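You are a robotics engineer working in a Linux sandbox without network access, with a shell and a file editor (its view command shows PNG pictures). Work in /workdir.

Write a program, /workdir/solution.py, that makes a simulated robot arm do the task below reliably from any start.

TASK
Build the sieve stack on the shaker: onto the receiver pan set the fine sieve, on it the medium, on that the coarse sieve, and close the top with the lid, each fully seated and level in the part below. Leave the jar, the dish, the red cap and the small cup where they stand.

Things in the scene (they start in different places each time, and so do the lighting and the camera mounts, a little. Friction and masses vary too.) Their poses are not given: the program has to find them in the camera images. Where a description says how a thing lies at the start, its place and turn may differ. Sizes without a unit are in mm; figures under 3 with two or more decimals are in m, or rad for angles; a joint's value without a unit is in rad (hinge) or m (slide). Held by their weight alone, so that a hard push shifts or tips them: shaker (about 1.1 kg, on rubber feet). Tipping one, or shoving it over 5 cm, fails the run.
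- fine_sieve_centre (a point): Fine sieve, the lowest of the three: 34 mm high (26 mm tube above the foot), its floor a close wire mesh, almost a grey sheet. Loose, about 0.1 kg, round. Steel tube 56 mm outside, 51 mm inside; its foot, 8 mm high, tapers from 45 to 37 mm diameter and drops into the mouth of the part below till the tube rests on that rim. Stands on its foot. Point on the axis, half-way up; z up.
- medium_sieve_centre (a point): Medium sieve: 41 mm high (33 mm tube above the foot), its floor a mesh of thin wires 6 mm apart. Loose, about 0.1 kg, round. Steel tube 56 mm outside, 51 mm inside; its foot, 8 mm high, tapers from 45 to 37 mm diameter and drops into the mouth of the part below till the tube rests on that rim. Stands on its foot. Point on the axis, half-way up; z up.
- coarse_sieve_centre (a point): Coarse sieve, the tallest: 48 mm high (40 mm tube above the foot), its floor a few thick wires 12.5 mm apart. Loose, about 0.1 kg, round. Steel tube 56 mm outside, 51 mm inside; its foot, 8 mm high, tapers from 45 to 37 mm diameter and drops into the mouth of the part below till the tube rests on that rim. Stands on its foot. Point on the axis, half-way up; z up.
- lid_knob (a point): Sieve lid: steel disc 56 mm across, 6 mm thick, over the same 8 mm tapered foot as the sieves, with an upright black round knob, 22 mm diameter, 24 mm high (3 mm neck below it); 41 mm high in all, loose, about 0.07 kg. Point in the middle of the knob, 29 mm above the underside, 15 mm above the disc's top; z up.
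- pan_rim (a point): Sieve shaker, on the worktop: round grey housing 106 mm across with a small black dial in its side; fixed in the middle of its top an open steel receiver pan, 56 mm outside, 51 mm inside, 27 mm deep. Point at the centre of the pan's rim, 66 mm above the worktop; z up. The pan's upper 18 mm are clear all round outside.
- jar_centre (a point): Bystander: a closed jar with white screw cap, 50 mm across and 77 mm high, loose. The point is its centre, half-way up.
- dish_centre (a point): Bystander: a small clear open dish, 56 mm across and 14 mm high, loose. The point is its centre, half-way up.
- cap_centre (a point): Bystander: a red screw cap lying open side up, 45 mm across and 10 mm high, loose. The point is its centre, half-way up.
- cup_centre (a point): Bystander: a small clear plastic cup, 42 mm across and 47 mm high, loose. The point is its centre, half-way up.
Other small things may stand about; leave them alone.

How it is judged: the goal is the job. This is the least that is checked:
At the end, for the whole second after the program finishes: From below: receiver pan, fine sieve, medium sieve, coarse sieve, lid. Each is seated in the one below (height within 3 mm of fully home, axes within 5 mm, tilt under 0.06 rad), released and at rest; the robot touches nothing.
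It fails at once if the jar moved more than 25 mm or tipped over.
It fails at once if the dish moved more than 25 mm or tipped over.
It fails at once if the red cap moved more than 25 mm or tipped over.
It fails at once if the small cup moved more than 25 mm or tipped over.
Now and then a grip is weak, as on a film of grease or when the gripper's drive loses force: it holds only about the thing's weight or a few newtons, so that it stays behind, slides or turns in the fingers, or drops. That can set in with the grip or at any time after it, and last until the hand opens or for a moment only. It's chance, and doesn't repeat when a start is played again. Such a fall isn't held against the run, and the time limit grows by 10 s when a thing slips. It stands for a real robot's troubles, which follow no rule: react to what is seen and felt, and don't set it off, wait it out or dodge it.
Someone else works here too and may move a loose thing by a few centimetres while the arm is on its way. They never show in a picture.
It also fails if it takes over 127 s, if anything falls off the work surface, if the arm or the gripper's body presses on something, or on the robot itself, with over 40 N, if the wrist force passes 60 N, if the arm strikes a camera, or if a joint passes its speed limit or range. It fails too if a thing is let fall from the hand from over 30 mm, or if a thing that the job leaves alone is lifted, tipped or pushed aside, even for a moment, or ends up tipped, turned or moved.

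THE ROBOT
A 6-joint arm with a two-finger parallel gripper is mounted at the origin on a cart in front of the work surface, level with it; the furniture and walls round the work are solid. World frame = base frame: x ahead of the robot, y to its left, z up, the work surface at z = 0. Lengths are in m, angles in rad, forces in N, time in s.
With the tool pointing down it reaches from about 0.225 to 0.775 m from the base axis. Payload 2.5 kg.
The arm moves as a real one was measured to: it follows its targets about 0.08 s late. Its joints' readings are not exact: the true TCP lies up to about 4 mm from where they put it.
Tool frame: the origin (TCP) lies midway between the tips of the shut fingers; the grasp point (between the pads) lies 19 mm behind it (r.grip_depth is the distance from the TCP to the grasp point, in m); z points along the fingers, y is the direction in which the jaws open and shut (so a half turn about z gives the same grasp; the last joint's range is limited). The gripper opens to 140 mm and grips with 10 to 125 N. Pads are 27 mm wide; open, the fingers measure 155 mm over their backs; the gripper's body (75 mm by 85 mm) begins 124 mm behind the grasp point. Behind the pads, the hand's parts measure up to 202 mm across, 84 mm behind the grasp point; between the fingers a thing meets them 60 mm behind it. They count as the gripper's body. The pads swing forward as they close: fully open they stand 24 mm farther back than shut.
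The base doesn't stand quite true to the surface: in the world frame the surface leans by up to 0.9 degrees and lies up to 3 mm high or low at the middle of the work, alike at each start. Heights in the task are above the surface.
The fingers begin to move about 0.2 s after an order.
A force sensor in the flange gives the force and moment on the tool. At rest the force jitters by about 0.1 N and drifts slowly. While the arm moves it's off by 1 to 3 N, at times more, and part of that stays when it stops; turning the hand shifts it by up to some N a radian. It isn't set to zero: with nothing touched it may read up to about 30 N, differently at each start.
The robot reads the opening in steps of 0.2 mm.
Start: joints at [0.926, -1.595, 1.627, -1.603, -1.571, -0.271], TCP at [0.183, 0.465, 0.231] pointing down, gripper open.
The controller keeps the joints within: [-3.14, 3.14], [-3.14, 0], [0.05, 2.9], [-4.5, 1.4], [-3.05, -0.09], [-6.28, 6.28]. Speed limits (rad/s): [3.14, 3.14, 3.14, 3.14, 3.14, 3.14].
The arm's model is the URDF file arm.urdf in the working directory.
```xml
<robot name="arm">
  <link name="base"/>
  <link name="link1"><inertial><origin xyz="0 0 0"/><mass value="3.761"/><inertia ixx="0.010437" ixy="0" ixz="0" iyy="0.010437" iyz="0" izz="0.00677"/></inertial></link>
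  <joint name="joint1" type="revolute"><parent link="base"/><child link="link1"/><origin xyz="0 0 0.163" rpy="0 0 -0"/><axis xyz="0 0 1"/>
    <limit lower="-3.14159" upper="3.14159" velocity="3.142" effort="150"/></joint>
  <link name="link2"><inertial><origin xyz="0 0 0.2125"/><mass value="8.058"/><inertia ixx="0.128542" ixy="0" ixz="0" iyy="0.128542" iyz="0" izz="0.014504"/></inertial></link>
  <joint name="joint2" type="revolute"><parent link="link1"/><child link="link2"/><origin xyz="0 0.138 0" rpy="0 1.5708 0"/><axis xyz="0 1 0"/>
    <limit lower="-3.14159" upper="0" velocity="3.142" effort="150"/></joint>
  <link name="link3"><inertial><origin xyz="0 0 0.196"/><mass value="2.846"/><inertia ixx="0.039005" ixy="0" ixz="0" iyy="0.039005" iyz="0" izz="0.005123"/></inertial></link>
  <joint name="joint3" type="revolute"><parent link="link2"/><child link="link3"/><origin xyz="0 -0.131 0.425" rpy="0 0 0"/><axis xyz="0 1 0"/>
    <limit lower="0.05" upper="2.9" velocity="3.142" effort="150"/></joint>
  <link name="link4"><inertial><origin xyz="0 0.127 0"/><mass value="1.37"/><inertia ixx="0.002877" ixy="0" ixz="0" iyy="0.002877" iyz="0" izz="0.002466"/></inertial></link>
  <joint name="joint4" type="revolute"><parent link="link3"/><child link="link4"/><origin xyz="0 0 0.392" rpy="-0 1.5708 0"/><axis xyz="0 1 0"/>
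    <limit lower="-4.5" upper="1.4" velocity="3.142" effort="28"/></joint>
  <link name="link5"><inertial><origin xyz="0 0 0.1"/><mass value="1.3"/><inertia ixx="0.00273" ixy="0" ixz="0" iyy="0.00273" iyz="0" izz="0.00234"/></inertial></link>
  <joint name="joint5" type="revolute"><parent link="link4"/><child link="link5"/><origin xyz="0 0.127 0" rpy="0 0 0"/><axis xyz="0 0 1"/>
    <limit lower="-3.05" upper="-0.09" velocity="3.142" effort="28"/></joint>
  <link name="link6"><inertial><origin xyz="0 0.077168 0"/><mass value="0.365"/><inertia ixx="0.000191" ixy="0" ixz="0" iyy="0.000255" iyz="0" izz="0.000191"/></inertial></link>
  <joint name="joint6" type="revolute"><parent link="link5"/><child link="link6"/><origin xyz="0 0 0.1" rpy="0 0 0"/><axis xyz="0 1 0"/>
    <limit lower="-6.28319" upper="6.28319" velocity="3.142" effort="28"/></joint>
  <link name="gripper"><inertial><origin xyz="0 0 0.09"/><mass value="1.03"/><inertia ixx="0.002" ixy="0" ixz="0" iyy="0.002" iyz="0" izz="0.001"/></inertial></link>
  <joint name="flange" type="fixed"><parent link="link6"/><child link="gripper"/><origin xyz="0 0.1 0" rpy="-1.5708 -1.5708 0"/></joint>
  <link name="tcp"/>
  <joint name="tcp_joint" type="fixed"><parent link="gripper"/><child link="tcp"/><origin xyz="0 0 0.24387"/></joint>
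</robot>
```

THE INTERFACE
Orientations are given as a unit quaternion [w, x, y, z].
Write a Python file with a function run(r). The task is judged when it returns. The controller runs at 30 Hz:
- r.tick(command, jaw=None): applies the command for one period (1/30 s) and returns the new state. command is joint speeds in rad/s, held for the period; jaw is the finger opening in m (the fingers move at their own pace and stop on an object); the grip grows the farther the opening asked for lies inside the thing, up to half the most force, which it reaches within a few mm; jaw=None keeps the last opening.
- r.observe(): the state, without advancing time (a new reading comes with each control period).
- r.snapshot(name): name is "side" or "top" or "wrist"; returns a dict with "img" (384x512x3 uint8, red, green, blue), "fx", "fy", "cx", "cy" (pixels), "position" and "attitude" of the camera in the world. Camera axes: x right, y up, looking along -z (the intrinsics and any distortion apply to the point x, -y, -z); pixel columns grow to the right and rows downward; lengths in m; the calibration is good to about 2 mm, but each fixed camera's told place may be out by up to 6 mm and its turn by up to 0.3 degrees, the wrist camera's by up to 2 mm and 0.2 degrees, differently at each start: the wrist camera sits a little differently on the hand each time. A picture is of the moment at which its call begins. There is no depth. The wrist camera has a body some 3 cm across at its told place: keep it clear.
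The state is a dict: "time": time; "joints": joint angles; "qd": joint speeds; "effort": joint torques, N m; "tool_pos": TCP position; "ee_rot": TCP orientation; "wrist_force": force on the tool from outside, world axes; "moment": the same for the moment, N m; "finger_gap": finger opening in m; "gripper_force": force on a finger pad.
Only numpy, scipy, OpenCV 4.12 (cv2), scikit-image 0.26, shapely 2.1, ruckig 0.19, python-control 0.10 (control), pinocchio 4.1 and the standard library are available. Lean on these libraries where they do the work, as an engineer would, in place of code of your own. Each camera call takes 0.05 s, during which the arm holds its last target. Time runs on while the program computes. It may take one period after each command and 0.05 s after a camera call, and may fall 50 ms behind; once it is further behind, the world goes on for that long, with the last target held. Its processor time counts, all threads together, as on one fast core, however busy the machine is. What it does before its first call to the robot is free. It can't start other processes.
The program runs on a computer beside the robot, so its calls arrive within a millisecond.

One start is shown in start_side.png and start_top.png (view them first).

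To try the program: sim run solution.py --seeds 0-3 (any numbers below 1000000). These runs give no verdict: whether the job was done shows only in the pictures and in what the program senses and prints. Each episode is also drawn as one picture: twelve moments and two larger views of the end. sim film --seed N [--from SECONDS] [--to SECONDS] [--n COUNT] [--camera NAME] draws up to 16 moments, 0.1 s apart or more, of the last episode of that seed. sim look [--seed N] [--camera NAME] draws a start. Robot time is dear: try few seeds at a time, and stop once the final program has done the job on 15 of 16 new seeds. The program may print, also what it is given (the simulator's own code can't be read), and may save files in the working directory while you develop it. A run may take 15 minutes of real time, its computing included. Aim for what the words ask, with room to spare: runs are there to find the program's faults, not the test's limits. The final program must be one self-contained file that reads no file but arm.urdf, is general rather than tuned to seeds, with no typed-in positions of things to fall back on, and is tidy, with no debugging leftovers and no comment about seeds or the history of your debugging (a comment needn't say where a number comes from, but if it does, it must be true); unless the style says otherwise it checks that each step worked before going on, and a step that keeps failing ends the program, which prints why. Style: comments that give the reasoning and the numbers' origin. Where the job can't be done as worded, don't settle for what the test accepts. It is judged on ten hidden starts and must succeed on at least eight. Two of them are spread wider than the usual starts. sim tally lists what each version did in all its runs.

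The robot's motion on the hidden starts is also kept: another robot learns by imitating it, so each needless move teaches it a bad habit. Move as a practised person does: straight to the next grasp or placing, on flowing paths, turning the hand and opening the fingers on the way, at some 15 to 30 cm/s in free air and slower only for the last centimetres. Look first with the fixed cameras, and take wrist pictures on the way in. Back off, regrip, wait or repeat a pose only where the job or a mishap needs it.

View /workdir/start_side.png

View /workdir/start_top.png

```bash
cd /workdir; ls -la; sim --help; nproc; python3 -c "import matplotlib; print('mpl')"; which python python3
```

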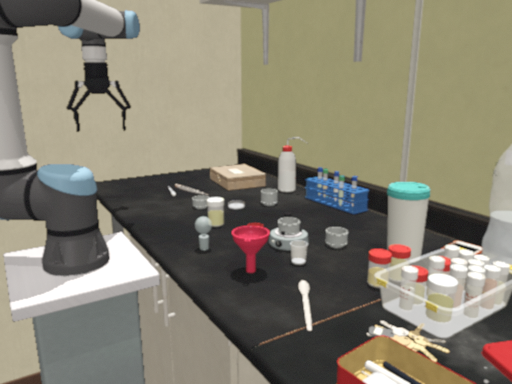

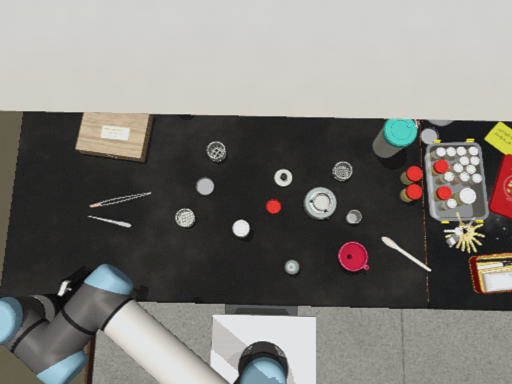

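```text
total 528
drwxr-xr-x  3 agent agent   4096 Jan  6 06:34 .
drwxr-xr-x 23 root  root    4096 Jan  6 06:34 ..
-rw-r--r--  1 agent agent   2854 Jan  1  1970 arm.urdf
drwxr-xr-x  2 agent agent   4096 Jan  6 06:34 pics
-rw-r--r--  1 agent agent 254575 Jan  1  1970 start_side.png
-rw-r--r--  1 agent agent 262663 Jan  1  1970 start_top.png
usage: sim [-h] {run,look,film,tally} ...

positional arguments:
  {run,look,film,tally}

options:
  -h, --help            show this help message and exit
4
mpl
/bin/python
/bin/python3
```

```bash
cd /workdir; for c in run look film tally; do sim $c --help; done; ls pics; cat > probe.py <<'E'
import numpy as np, pickle
def run(r):
    s=r.observe(); print(s, r.grip_depth, [a for a in dir(r) if not a.startswith('_')])
    d={}
    for n in ("top","side","wrist"):
        d[n]=r.snapshot(n); print(n,{k:v for k,v in d[n].items() if k!='img'})
    d['s']=s
    import time
    pickle.dump(d,open('data/p_%d.pkl'%int(time.time()*1000),'wb'))
E
mkdir -p data; time sim run probe.py --seeds 0
```

```text
usage: sim run [-h] [--seeds SEEDS] [--film] program

positional arguments:
  program

options:
  -h, --help     show this help message and exit
  --seeds SEEDS
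  --film
usage: sim look [-h] [--seed SEED] [--camera CAMERA]

options:
  -h, --help       show this help message and exit
  --seed SEED
  --camera CAMERA
usage: sim film [-h] [--seed SEED] [--from START] [--to STOP] [--n N]
                [--camera CAMERA]

options:
  -h, --help       show this help message and exit
  --seed SEED
  --from START
  --to STOP
  --n N
  --camera CAMERA
usage: sim tally [-h] [program]

positional arguments:
  program

options:
  -h, --help  show this help message and exit
seed 0: ran (1.45 s)
  peaks (forces smoothed over 0.04 s; joint_speed as a share of its limit): {'wrist_N': 0.02, 'joint_speed': 0.0}
  printed:
    {'time': 0.0, 'joints': array([ 0.925692, -1.5945  ,  1.6272  , -1.6035  , -1.5708  , -0.271308]), 'qd': array([ 0.00027596, -0.00027317, -0.00076644, -0.0005349 , -0.00108919,
           -0.0001176 ]), 'effort': array([ 2.32635680e-02, -2.21676495e+01, -2.37294373e+01, -2.70267450e+00,
            1.37489923e-03,  1.61574711e-02]), 'tool_pos': array([0.18257866, 0.46548199, 0.23119886]), 'ee_rot': array([1.14891108e-06, 8.26181650e-01, 5.63403835e-01, 2.32942508e-06]), 'wrist_force': array([ 2.91262806,  5.3640797 , -8.9699067 ]), 'moment': array([ 0.13024396, -0.16851117, -0.05703006]), 'gripper_force': 0.0, 'finger_gap': 0.139932} 0.0188 ['MotionError', 'grip_depth', 'observe', 'snapshot', 'tick']
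    top {'fx': 436.42532451447806, 'fy': 436.42532451447806, 'cx': 253.2975108476209, 'cy': 188.51222798325483, 'position': array([0.29045981, 0.06402788, 1.36307683]), 'attitude': array([ 0.70559718,  0.05857499, -0.06859745, -0.70284848])}
    side {'fx': 434.9977227106161, 'fy': 434.9977227106161, 'cx': 252.78800999186933, 'cy': 192.6755109474299, 'position': array([-0.16901452, -1.04683569,  0.43080096]), 'attitude': array([ 0.7642005 ,  0.57996496, -0.16367042, -0.22989177])}
    wrist {'fx': 293.7924938898456, 'fy': 293.7924938898456, 'cx': 254.5739866277315, 'cy': 193.1902677194453, 'position': array([0.19832259, 0.53068531, 0.45476694]), 'attitude': array([ 0.97778167, -0.09748982,  0.01825268, -0.18467698])}
1 run

real	0m7.303s
user	0m0.023s
sys	0m0.008s
```

```bash
cd /workdir; for s in 1 2 3 4 5 6; do sim look --seed $s --camera top; done; sim look --seed 1 --camera wrist; ls -R pics data; python -c "
import cv2,glob
for f in glob.glob('pics/*'): print(f,cv2.imread(f).shape)"
```

```text
picture: /workdir/pics/look_1.png
picture: /workdir/pics/look_2.png
picture: /workdir/pics/look_3.png
picture: /workdir/pics/look_4.png
picture: /workdir/pics/look_5.png
picture: /workdir/pics/look_6.png
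picture: /workdir/pics/look_7.png
data:
p_1799217287423.pkl

pics:
look_1.png
look_2.png
look_3.png
look_4.png
look_5.png
look_6.png
look_7.png
pics/look_5.png (384, 512, 3)
pics/look_4.png (384, 512, 3)
pics/look_3.png (384, 512, 3)
pics/look_6.png (384, 512, 3)
pics/look_7.png (384, 512, 3)
pics/look_1.png (384, 512, 3)
pics/look_2.png (384, 512, 3)
```

```bash
cd /workdir; python -c "
import cv2,numpy as np
im=[cv2.resize(cv2.imread(f'pics/look_{i}.png')[90:320,100:440],None,fx=2.5,fy=2.5,interpolation=cv2.INTER_CUBIC) for i in range(1,7)]
cv2.imwrite('m.png',np.vstack([np.hstack(im[i:i+2]) for i in (0,2,4)]))"
```

View /workdir/m.png

View /workdir/pics/look_7.png

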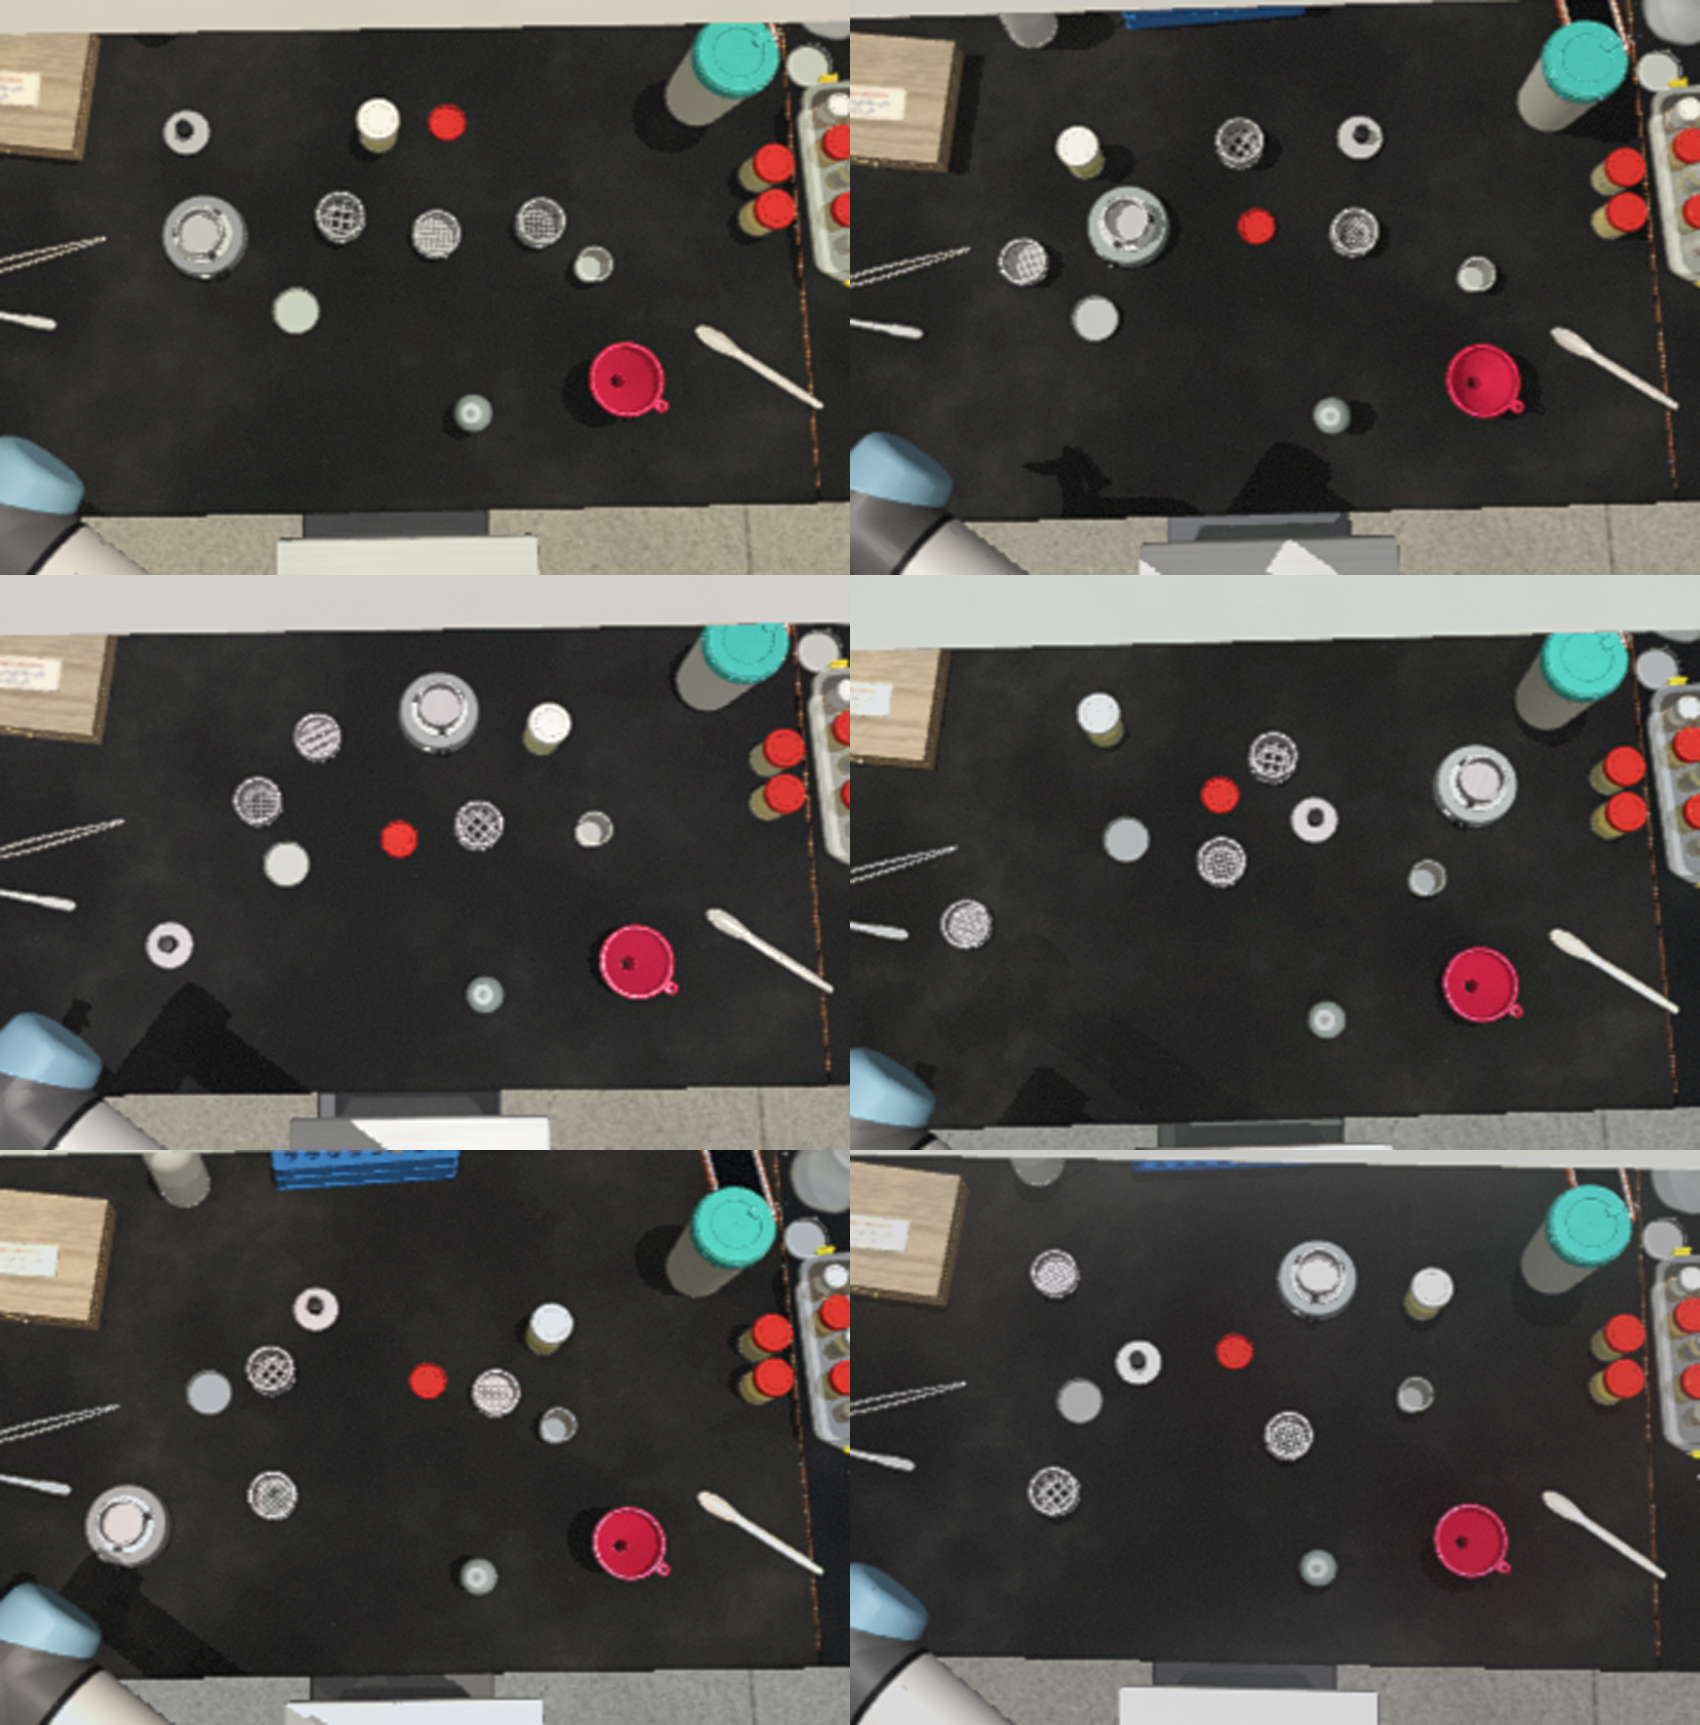

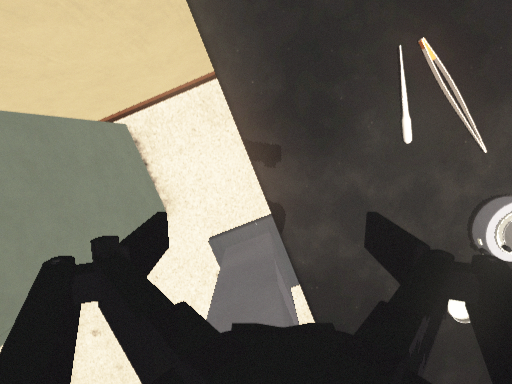

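```bash
cd /workdir; cat > fly.py <<'E'
import numpy as np, pickle, time, pinocchio as pin
from scipy.spatial.transform import Rotation as Ro
M=pin.buildModelFromUrdf('arm.urdf');D=M.createData();F=M.getFrameId('tcp')
def Rd(y): return np.array([[np.cos(y),np.sin(y),0],[np.sin(y),-np.cos(y),0],[0,0,-1]])
def ik(q,p,R):
    q=q.copy()
    for i in range(8):
        J=pin.computeFrameJacobian(M,D,q,F,pin.LOCAL_WORLD_ALIGNED); pin.framesForwardKinematics(M,D,q);T=D.oMf[F]
        q+=np.linalg.solve(J,np.r_[p-T.translation,pin.log3(R@T.rotation.T)])
    return q
def run(r):
    s=r.observe(); d={'top':r.snapshot('top'),'side':r.snapshot('side'),'w':[],'log':[]}
    q=s['joints'].copy(); cur=np.r_[s['tool_pos'],1.197]
    def go(g,T,jaw,snap=0):
        nonlocal q,cur
        n=int(T*30);g=np.array(g)
        for i in range(1,n+9):
            u=min(i/n,1);u=u**3*(10-15*u+6*u*u);x=cur+(g-cur)*u
            q2=ik(q,x[:3],Rd(x[3]));s=r.tick((q2-q)*30,jaw);q=q2;d['log'].append((q,s))
            if snap and i%snap==0 and i<n: d['w'].append((r.observe(),r.snapshot('wrist')))
        cur=g; d['w'].append((r.observe(),r.snapshot('wrist')))
    go([.42,.25,.16,.5],1.6,.085)
    go([.48,.05,.13,0],1.4,.085,14)
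    go([.48,-.15,.14,0],1.4,.056)
    go([.48,-.15,.14,0],.7,.022)
    go([.48,-.15,.14,0],.7,.0)
    pickle.dump(d,open('data/f_%d.pkl'%int(time.time()*1000),'wb'))
E
sim run fly.py --seeds 1-3; python -c "
import pickle,glob,cv2,numpy as np
rows=[]
for f in sorted(glob.glob('data/f_*')):
    d=pickle.load(open(f,'rb')); rows.append([w[1]['img'] for w in d['w']])
cv2.imwrite('m.png',np.vstack([np.hstack([r[i] for r in rows]) for i in (0,2,3,4)])[...,::-1])
"
```

View /workdir/m.png

```text
seed 1: ran (8.88 s)
  peaks (forces smoothed over 0.04 s; joint_speed as a share of its limit): {'wrist_N': 2.92, 'joint_speed': 0.26}
seed 2: ran (8.88 s)
  peaks (forces smoothed over 0.04 s; joint_speed as a share of its limit): {'wrist_N': 2.92, 'joint_speed': 0.26}; upsets: ['fine_sieve was moved 19 mm at 1.5 s']
seed 3: ran (8.88 s)
  peaks (forces smoothed over 0.04 s; joint_speed as a share of its limit): {'wrist_N': 2.92, 'joint_speed': 0.26}; upsets: ['fine_sieve was moved 25 mm at 1.5 s']
seed 1 drawn, picture: /workdir/pics/film_4_1.png
seed 2 drawn, picture: /workdir/pics/film_4_2.png
seed 3 drawn, picture: /workdir/pics/film_4_3.png
3 run
```

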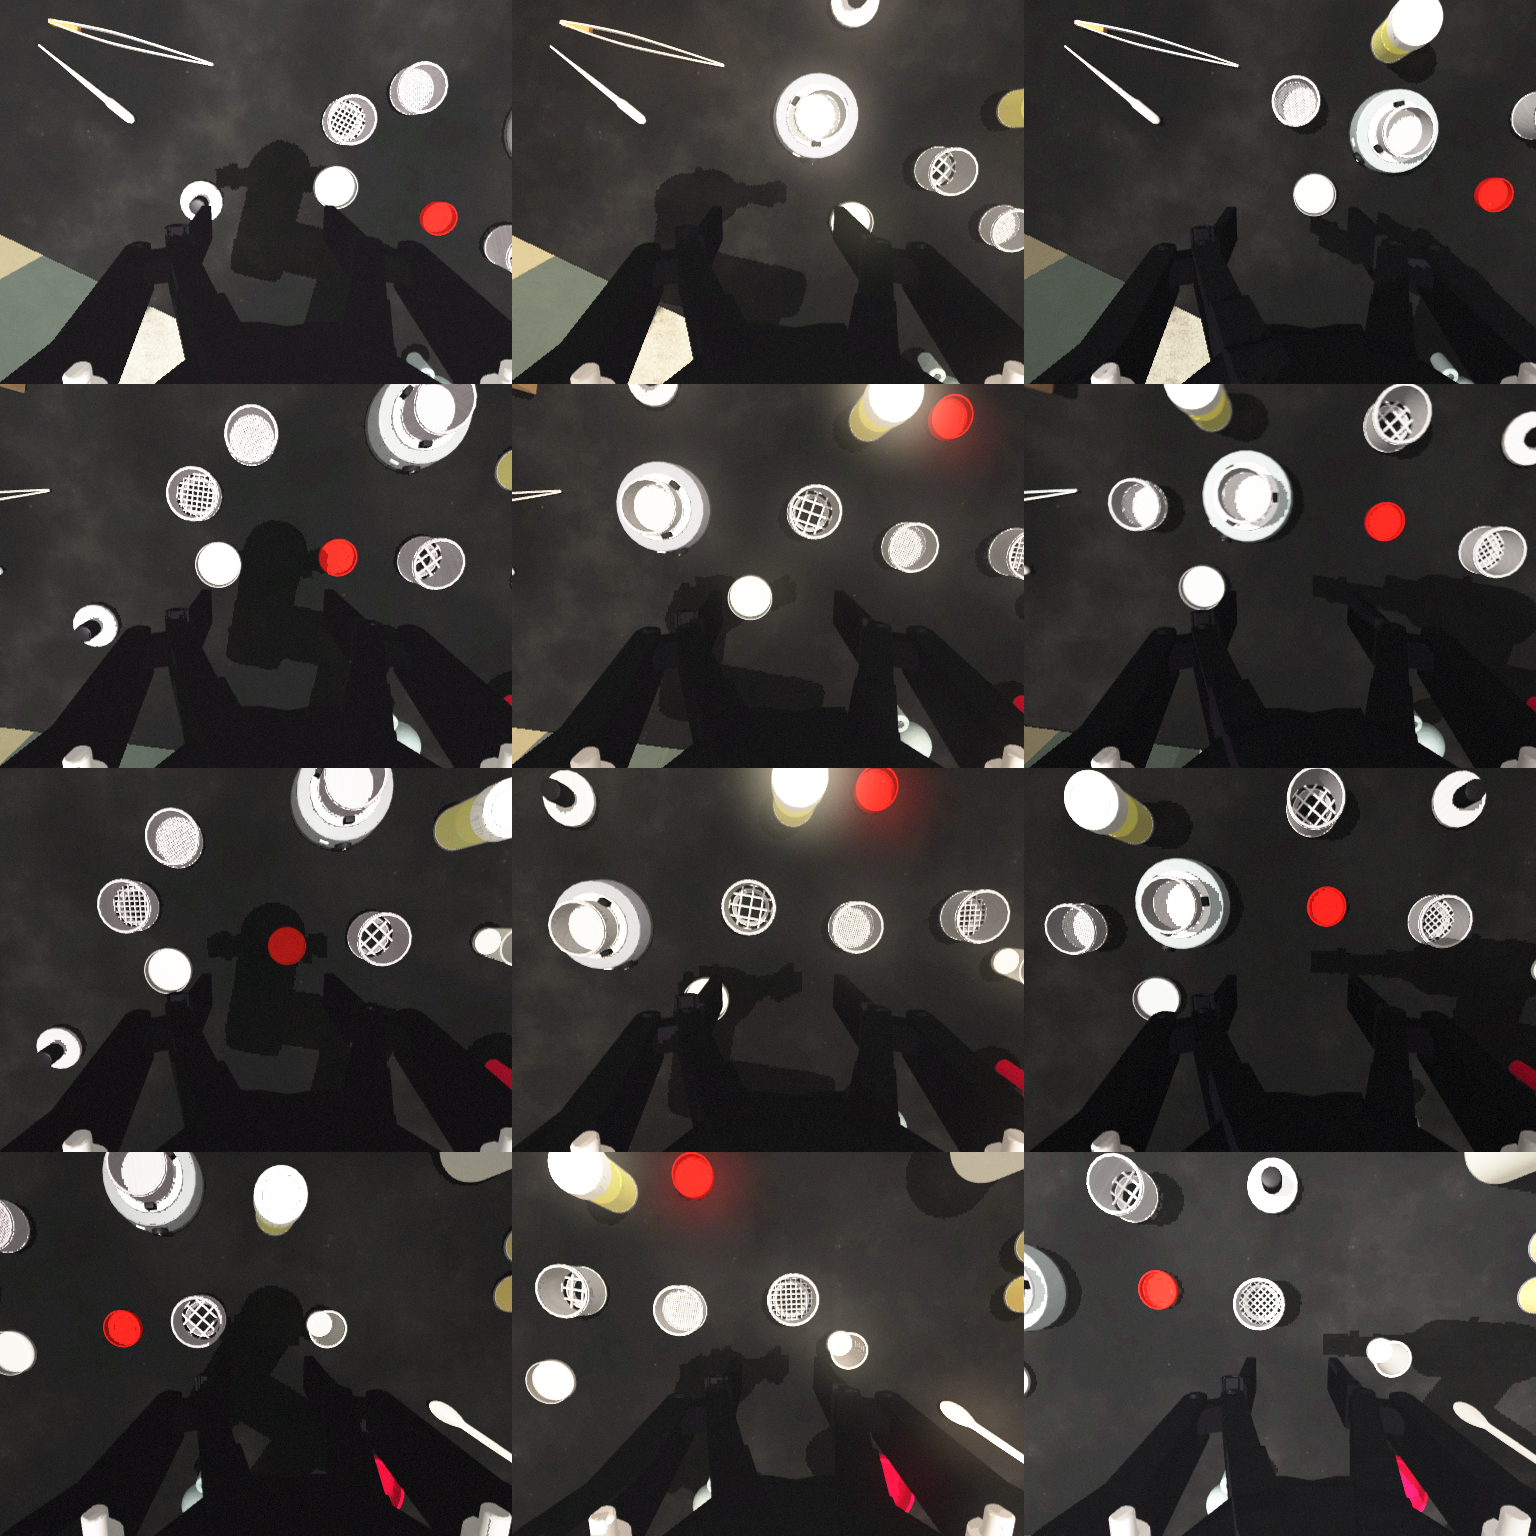

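```bash
cd /workdir; cat > a1.py <<'E'
import pickle,glob,cv2,numpy as np,matplotlib.pyplot as plt
from scipy.spatial.transform import Rotation as Ro
np.set_printoptions(precision=4,suppress=True,linewidth=160)
def Q(q): return Ro.from_quat(q,scalar_first=True).as_matrix()
S=[]
for f in sorted(glob.glob('data/f_*')):
    d=pickle.load(open(f,'rb'))
    for s,w in d['w']:
        R=Q(s['ee_rot']); print(round(s['time'],3),R.T@(w['position']-s['tool_pos'])*1000, np.degrees(Ro.from_matrix(R.T@Q(w['attitude'])@np.diag([1,-1,-1])).as_rotvec()), s['finger_gap'],w['fx'],w['cx'],w['cy'])
    for n in('top','side'):print(n,{k:v for k,v in d[n].items() if k!='img'})
    S.append(cv2.resize(d['side']['img'][140:320,130:420],None,fx=4,fy=4,interpolation=cv2.INTER_CUBIC))
cv2.imwrite('m.png',np.vstack(S)[...,::-1])
t=np.array([l[1]['time'] for l in d['log']]);qc=np.array([l[0] for l in d['log']]);q=np.array([l[1]['joints'] for l in d['log']])
fig,a=plt.subplots(5,1,figsize=(14,14))
a[0].plot(t,qc[:,0],'.-',t,q[:,0],'.-');a[1].plot(t,[l[1]['qd'][0] for l in d['log']],'.-');a[1].plot(t[1:],np.diff(qc[:,0])*30,'.-')
a[2].plot(t,[l[1]['wrist_force'] for l in d['log']]);a[3].plot(t,[l[1]['finger_gap'] for l in d['log']],'.-');a[3].plot(t,[l[1]['gripper_force']/500 for l in d['log']],'.-');a[4].plot(t,qc-q);a[4].set_ylim(-.003,.003)
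plt.savefig('p.png')
E
python a1.py
```

View /workdir/m.png

View /workdir/p.png

```text
1.967 [  66.4523   -9.1483 -223.5661] [-8.9546 -8.9224 89.6515] 0.08502 293.7924938898456 254.5739866277315 193.1902677194453
2.483 [  66.4505   -9.1514 -223.5671] [-8.9546 -8.9221 89.6513] 0.08502 293.7924938898456 254.5739866277315 193.1902677194453
3.0 [  66.4492   -9.149  -223.5678] [-8.9542 -8.9222 89.6513] 0.08502 293.7924938898456 254.5739866277315 193.1902677194453
3.783 [  66.4496   -9.1461 -223.5613] [-8.9549 -8.9228 89.6519] 0.08502 293.7924938898456 254.5739866277315 193.1902677194453
5.5 [  66.45     -9.1442 -223.5698] [-8.9543 -8.9216 89.6521] 0.056004 293.7924938898456 254.5739866277315 193.1902677194453
6.517 [  66.4504   -9.1551 -223.5718] [-8.9537 -8.9221 89.651 ] 0.021995999999999998 293.7924938898456 254.5739866277315 193.1902677194453
7.533 [  66.4512   -9.1454 -223.5666] [-8.9544 -8.922  89.6517] 0.0 293.7924938898456 254.5739866277315 193.1902677194453
top {'fx': 436.42532451447806, 'fy': 436.42532451447806, 'cx': 253.2975108476209, 'cy': 188.51222798325483, 'position': array([0.2918, 0.0456, 1.3826]), 'attitude': array([-0.7006, -0.0545,  0.0604,  0.7089])}
side {'fx': 434.9977227106161, 'fy': 434.9977227106161, 'cx': 252.78800999186933, 'cy': 192.6755109474299, 'position': array([-0.1694, -1.0492,  0.4458]), 'attitude': array([ 0.7753,  0.5689, -0.1769, -0.2096])}
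1.967 [  66.4493   -9.1489 -223.572 ] [-8.9542 -8.9217 89.6515] 0.08502 293.7924938898456 254.5739866277315 193.1902677194453
2.483 [  66.4502   -9.1537 -223.567 ] [-8.954  -8.9224 89.6506] 0.08502 293.7924938898456 254.5739866277315 193.1902677194453
3.0 [  66.4488   -9.1491 -223.5673] [-8.9542 -8.9222 89.6513] 0.08502 293.7924938898456 254.5739866277315 193.1902677194453
3.783 [  66.4508   -9.1473 -223.5631] [-8.9539 -8.9226 89.6518] 0.08502 293.7924938898456 254.5739866277315 193.1902677194453
5.5 [  66.4503   -9.1454 -223.5699] [-8.9536 -8.9218 89.6521] 0.056004 293.7924938898456 254.5739866277315 193.1902677194453
6.517 [  66.4507   -9.1453 -223.5663] [-8.9544 -8.922  89.6517] 0.021995999999999998 293.7924938898456 254.5739866277315 193.1902677194453
7.533 [  66.4492   -9.1541 -223.5708] [-8.9545 -8.9219 89.651 ] 0.0 293.7924938898456 254.5739866277315 193.1902677194453
top {'fx': 436.42532451447806, 'fy': 436.42532451447806, 'cx': 253.2975108476209, 'cy': 188.51222798325483, 'position': array([0.2902, 0.0533, 1.3587]), 'attitude': array([-0.6986, -0.0489,  0.0611,  0.7112])}
side {'fx': 434.9977227106161, 'fy': 434.9977227106161, 'cx': 252.78800999186933, 'cy': 192.6755109474299, 'position': array([-0.1514, -1.0416,  0.4539]), 'attitude': array([ 0.776 ,  0.5664, -0.162 , -0.2255])}
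1.967 [  66.4496   -9.1519 -223.5664] [-8.9536 -8.9221 89.6515] 0.08502 293.7924938898456 254.5739866277315 193.1902677194453
2.483 [  66.4517   -9.1476 -223.5656] [-8.9539 -8.9226 89.652 ] 0.08502 293.7924938898456 254.5739866277315 193.1902677194453
3.0 [  66.4513   -9.1493 -223.5679] [-8.9537 -8.9216 89.652 ] 0.08502 293.7924938898456 254.5739866277315 193.1902677194453
3.783 [  66.4508   -9.1496 -223.5726] [-8.9535 -8.9219 89.6512] 0.08502 293.7924938898456 254.5739866277315 193.1902677194453
5.5 [  66.4538   -9.1528 -223.5603] [-8.9539 -8.9232 89.6512] 0.056004 293.7924938898456 254.5739866277315 193.1902677194453
6.517 [  66.4529   -9.1551 -223.5636] [-8.9539 -8.9228 89.651 ] 0.021995999999999998 293.7924938898456 254.5739866277315 193.1902677194453
7.533 [  66.4525   -9.148  -223.5654] [-8.9537 -8.9221 89.6517] 0.0 293.7924938898456 254.5739866277315 193.1902677194453
top {'fx': 436.42532451447806, 'fy': 436.42532451447806, 'cx': 253.2975108476209, 'cy': 188.51222798325483, 'position': array([0.2765, 0.0461, 1.3877]), 'attitude': array([-0.6942, -0.0596,  0.0644,  0.7144])}
side {'fx': 434.9977227106161, 'fy': 434.9977227106161, 'cx': 252.78800999186933, 'cy': 192.6755109474299, 'position': array([-0.1463, -1.0467,  0.4491]), 'attitude': array([ 0.7658,  0.5817, -0.1604, -0.2221])}
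```

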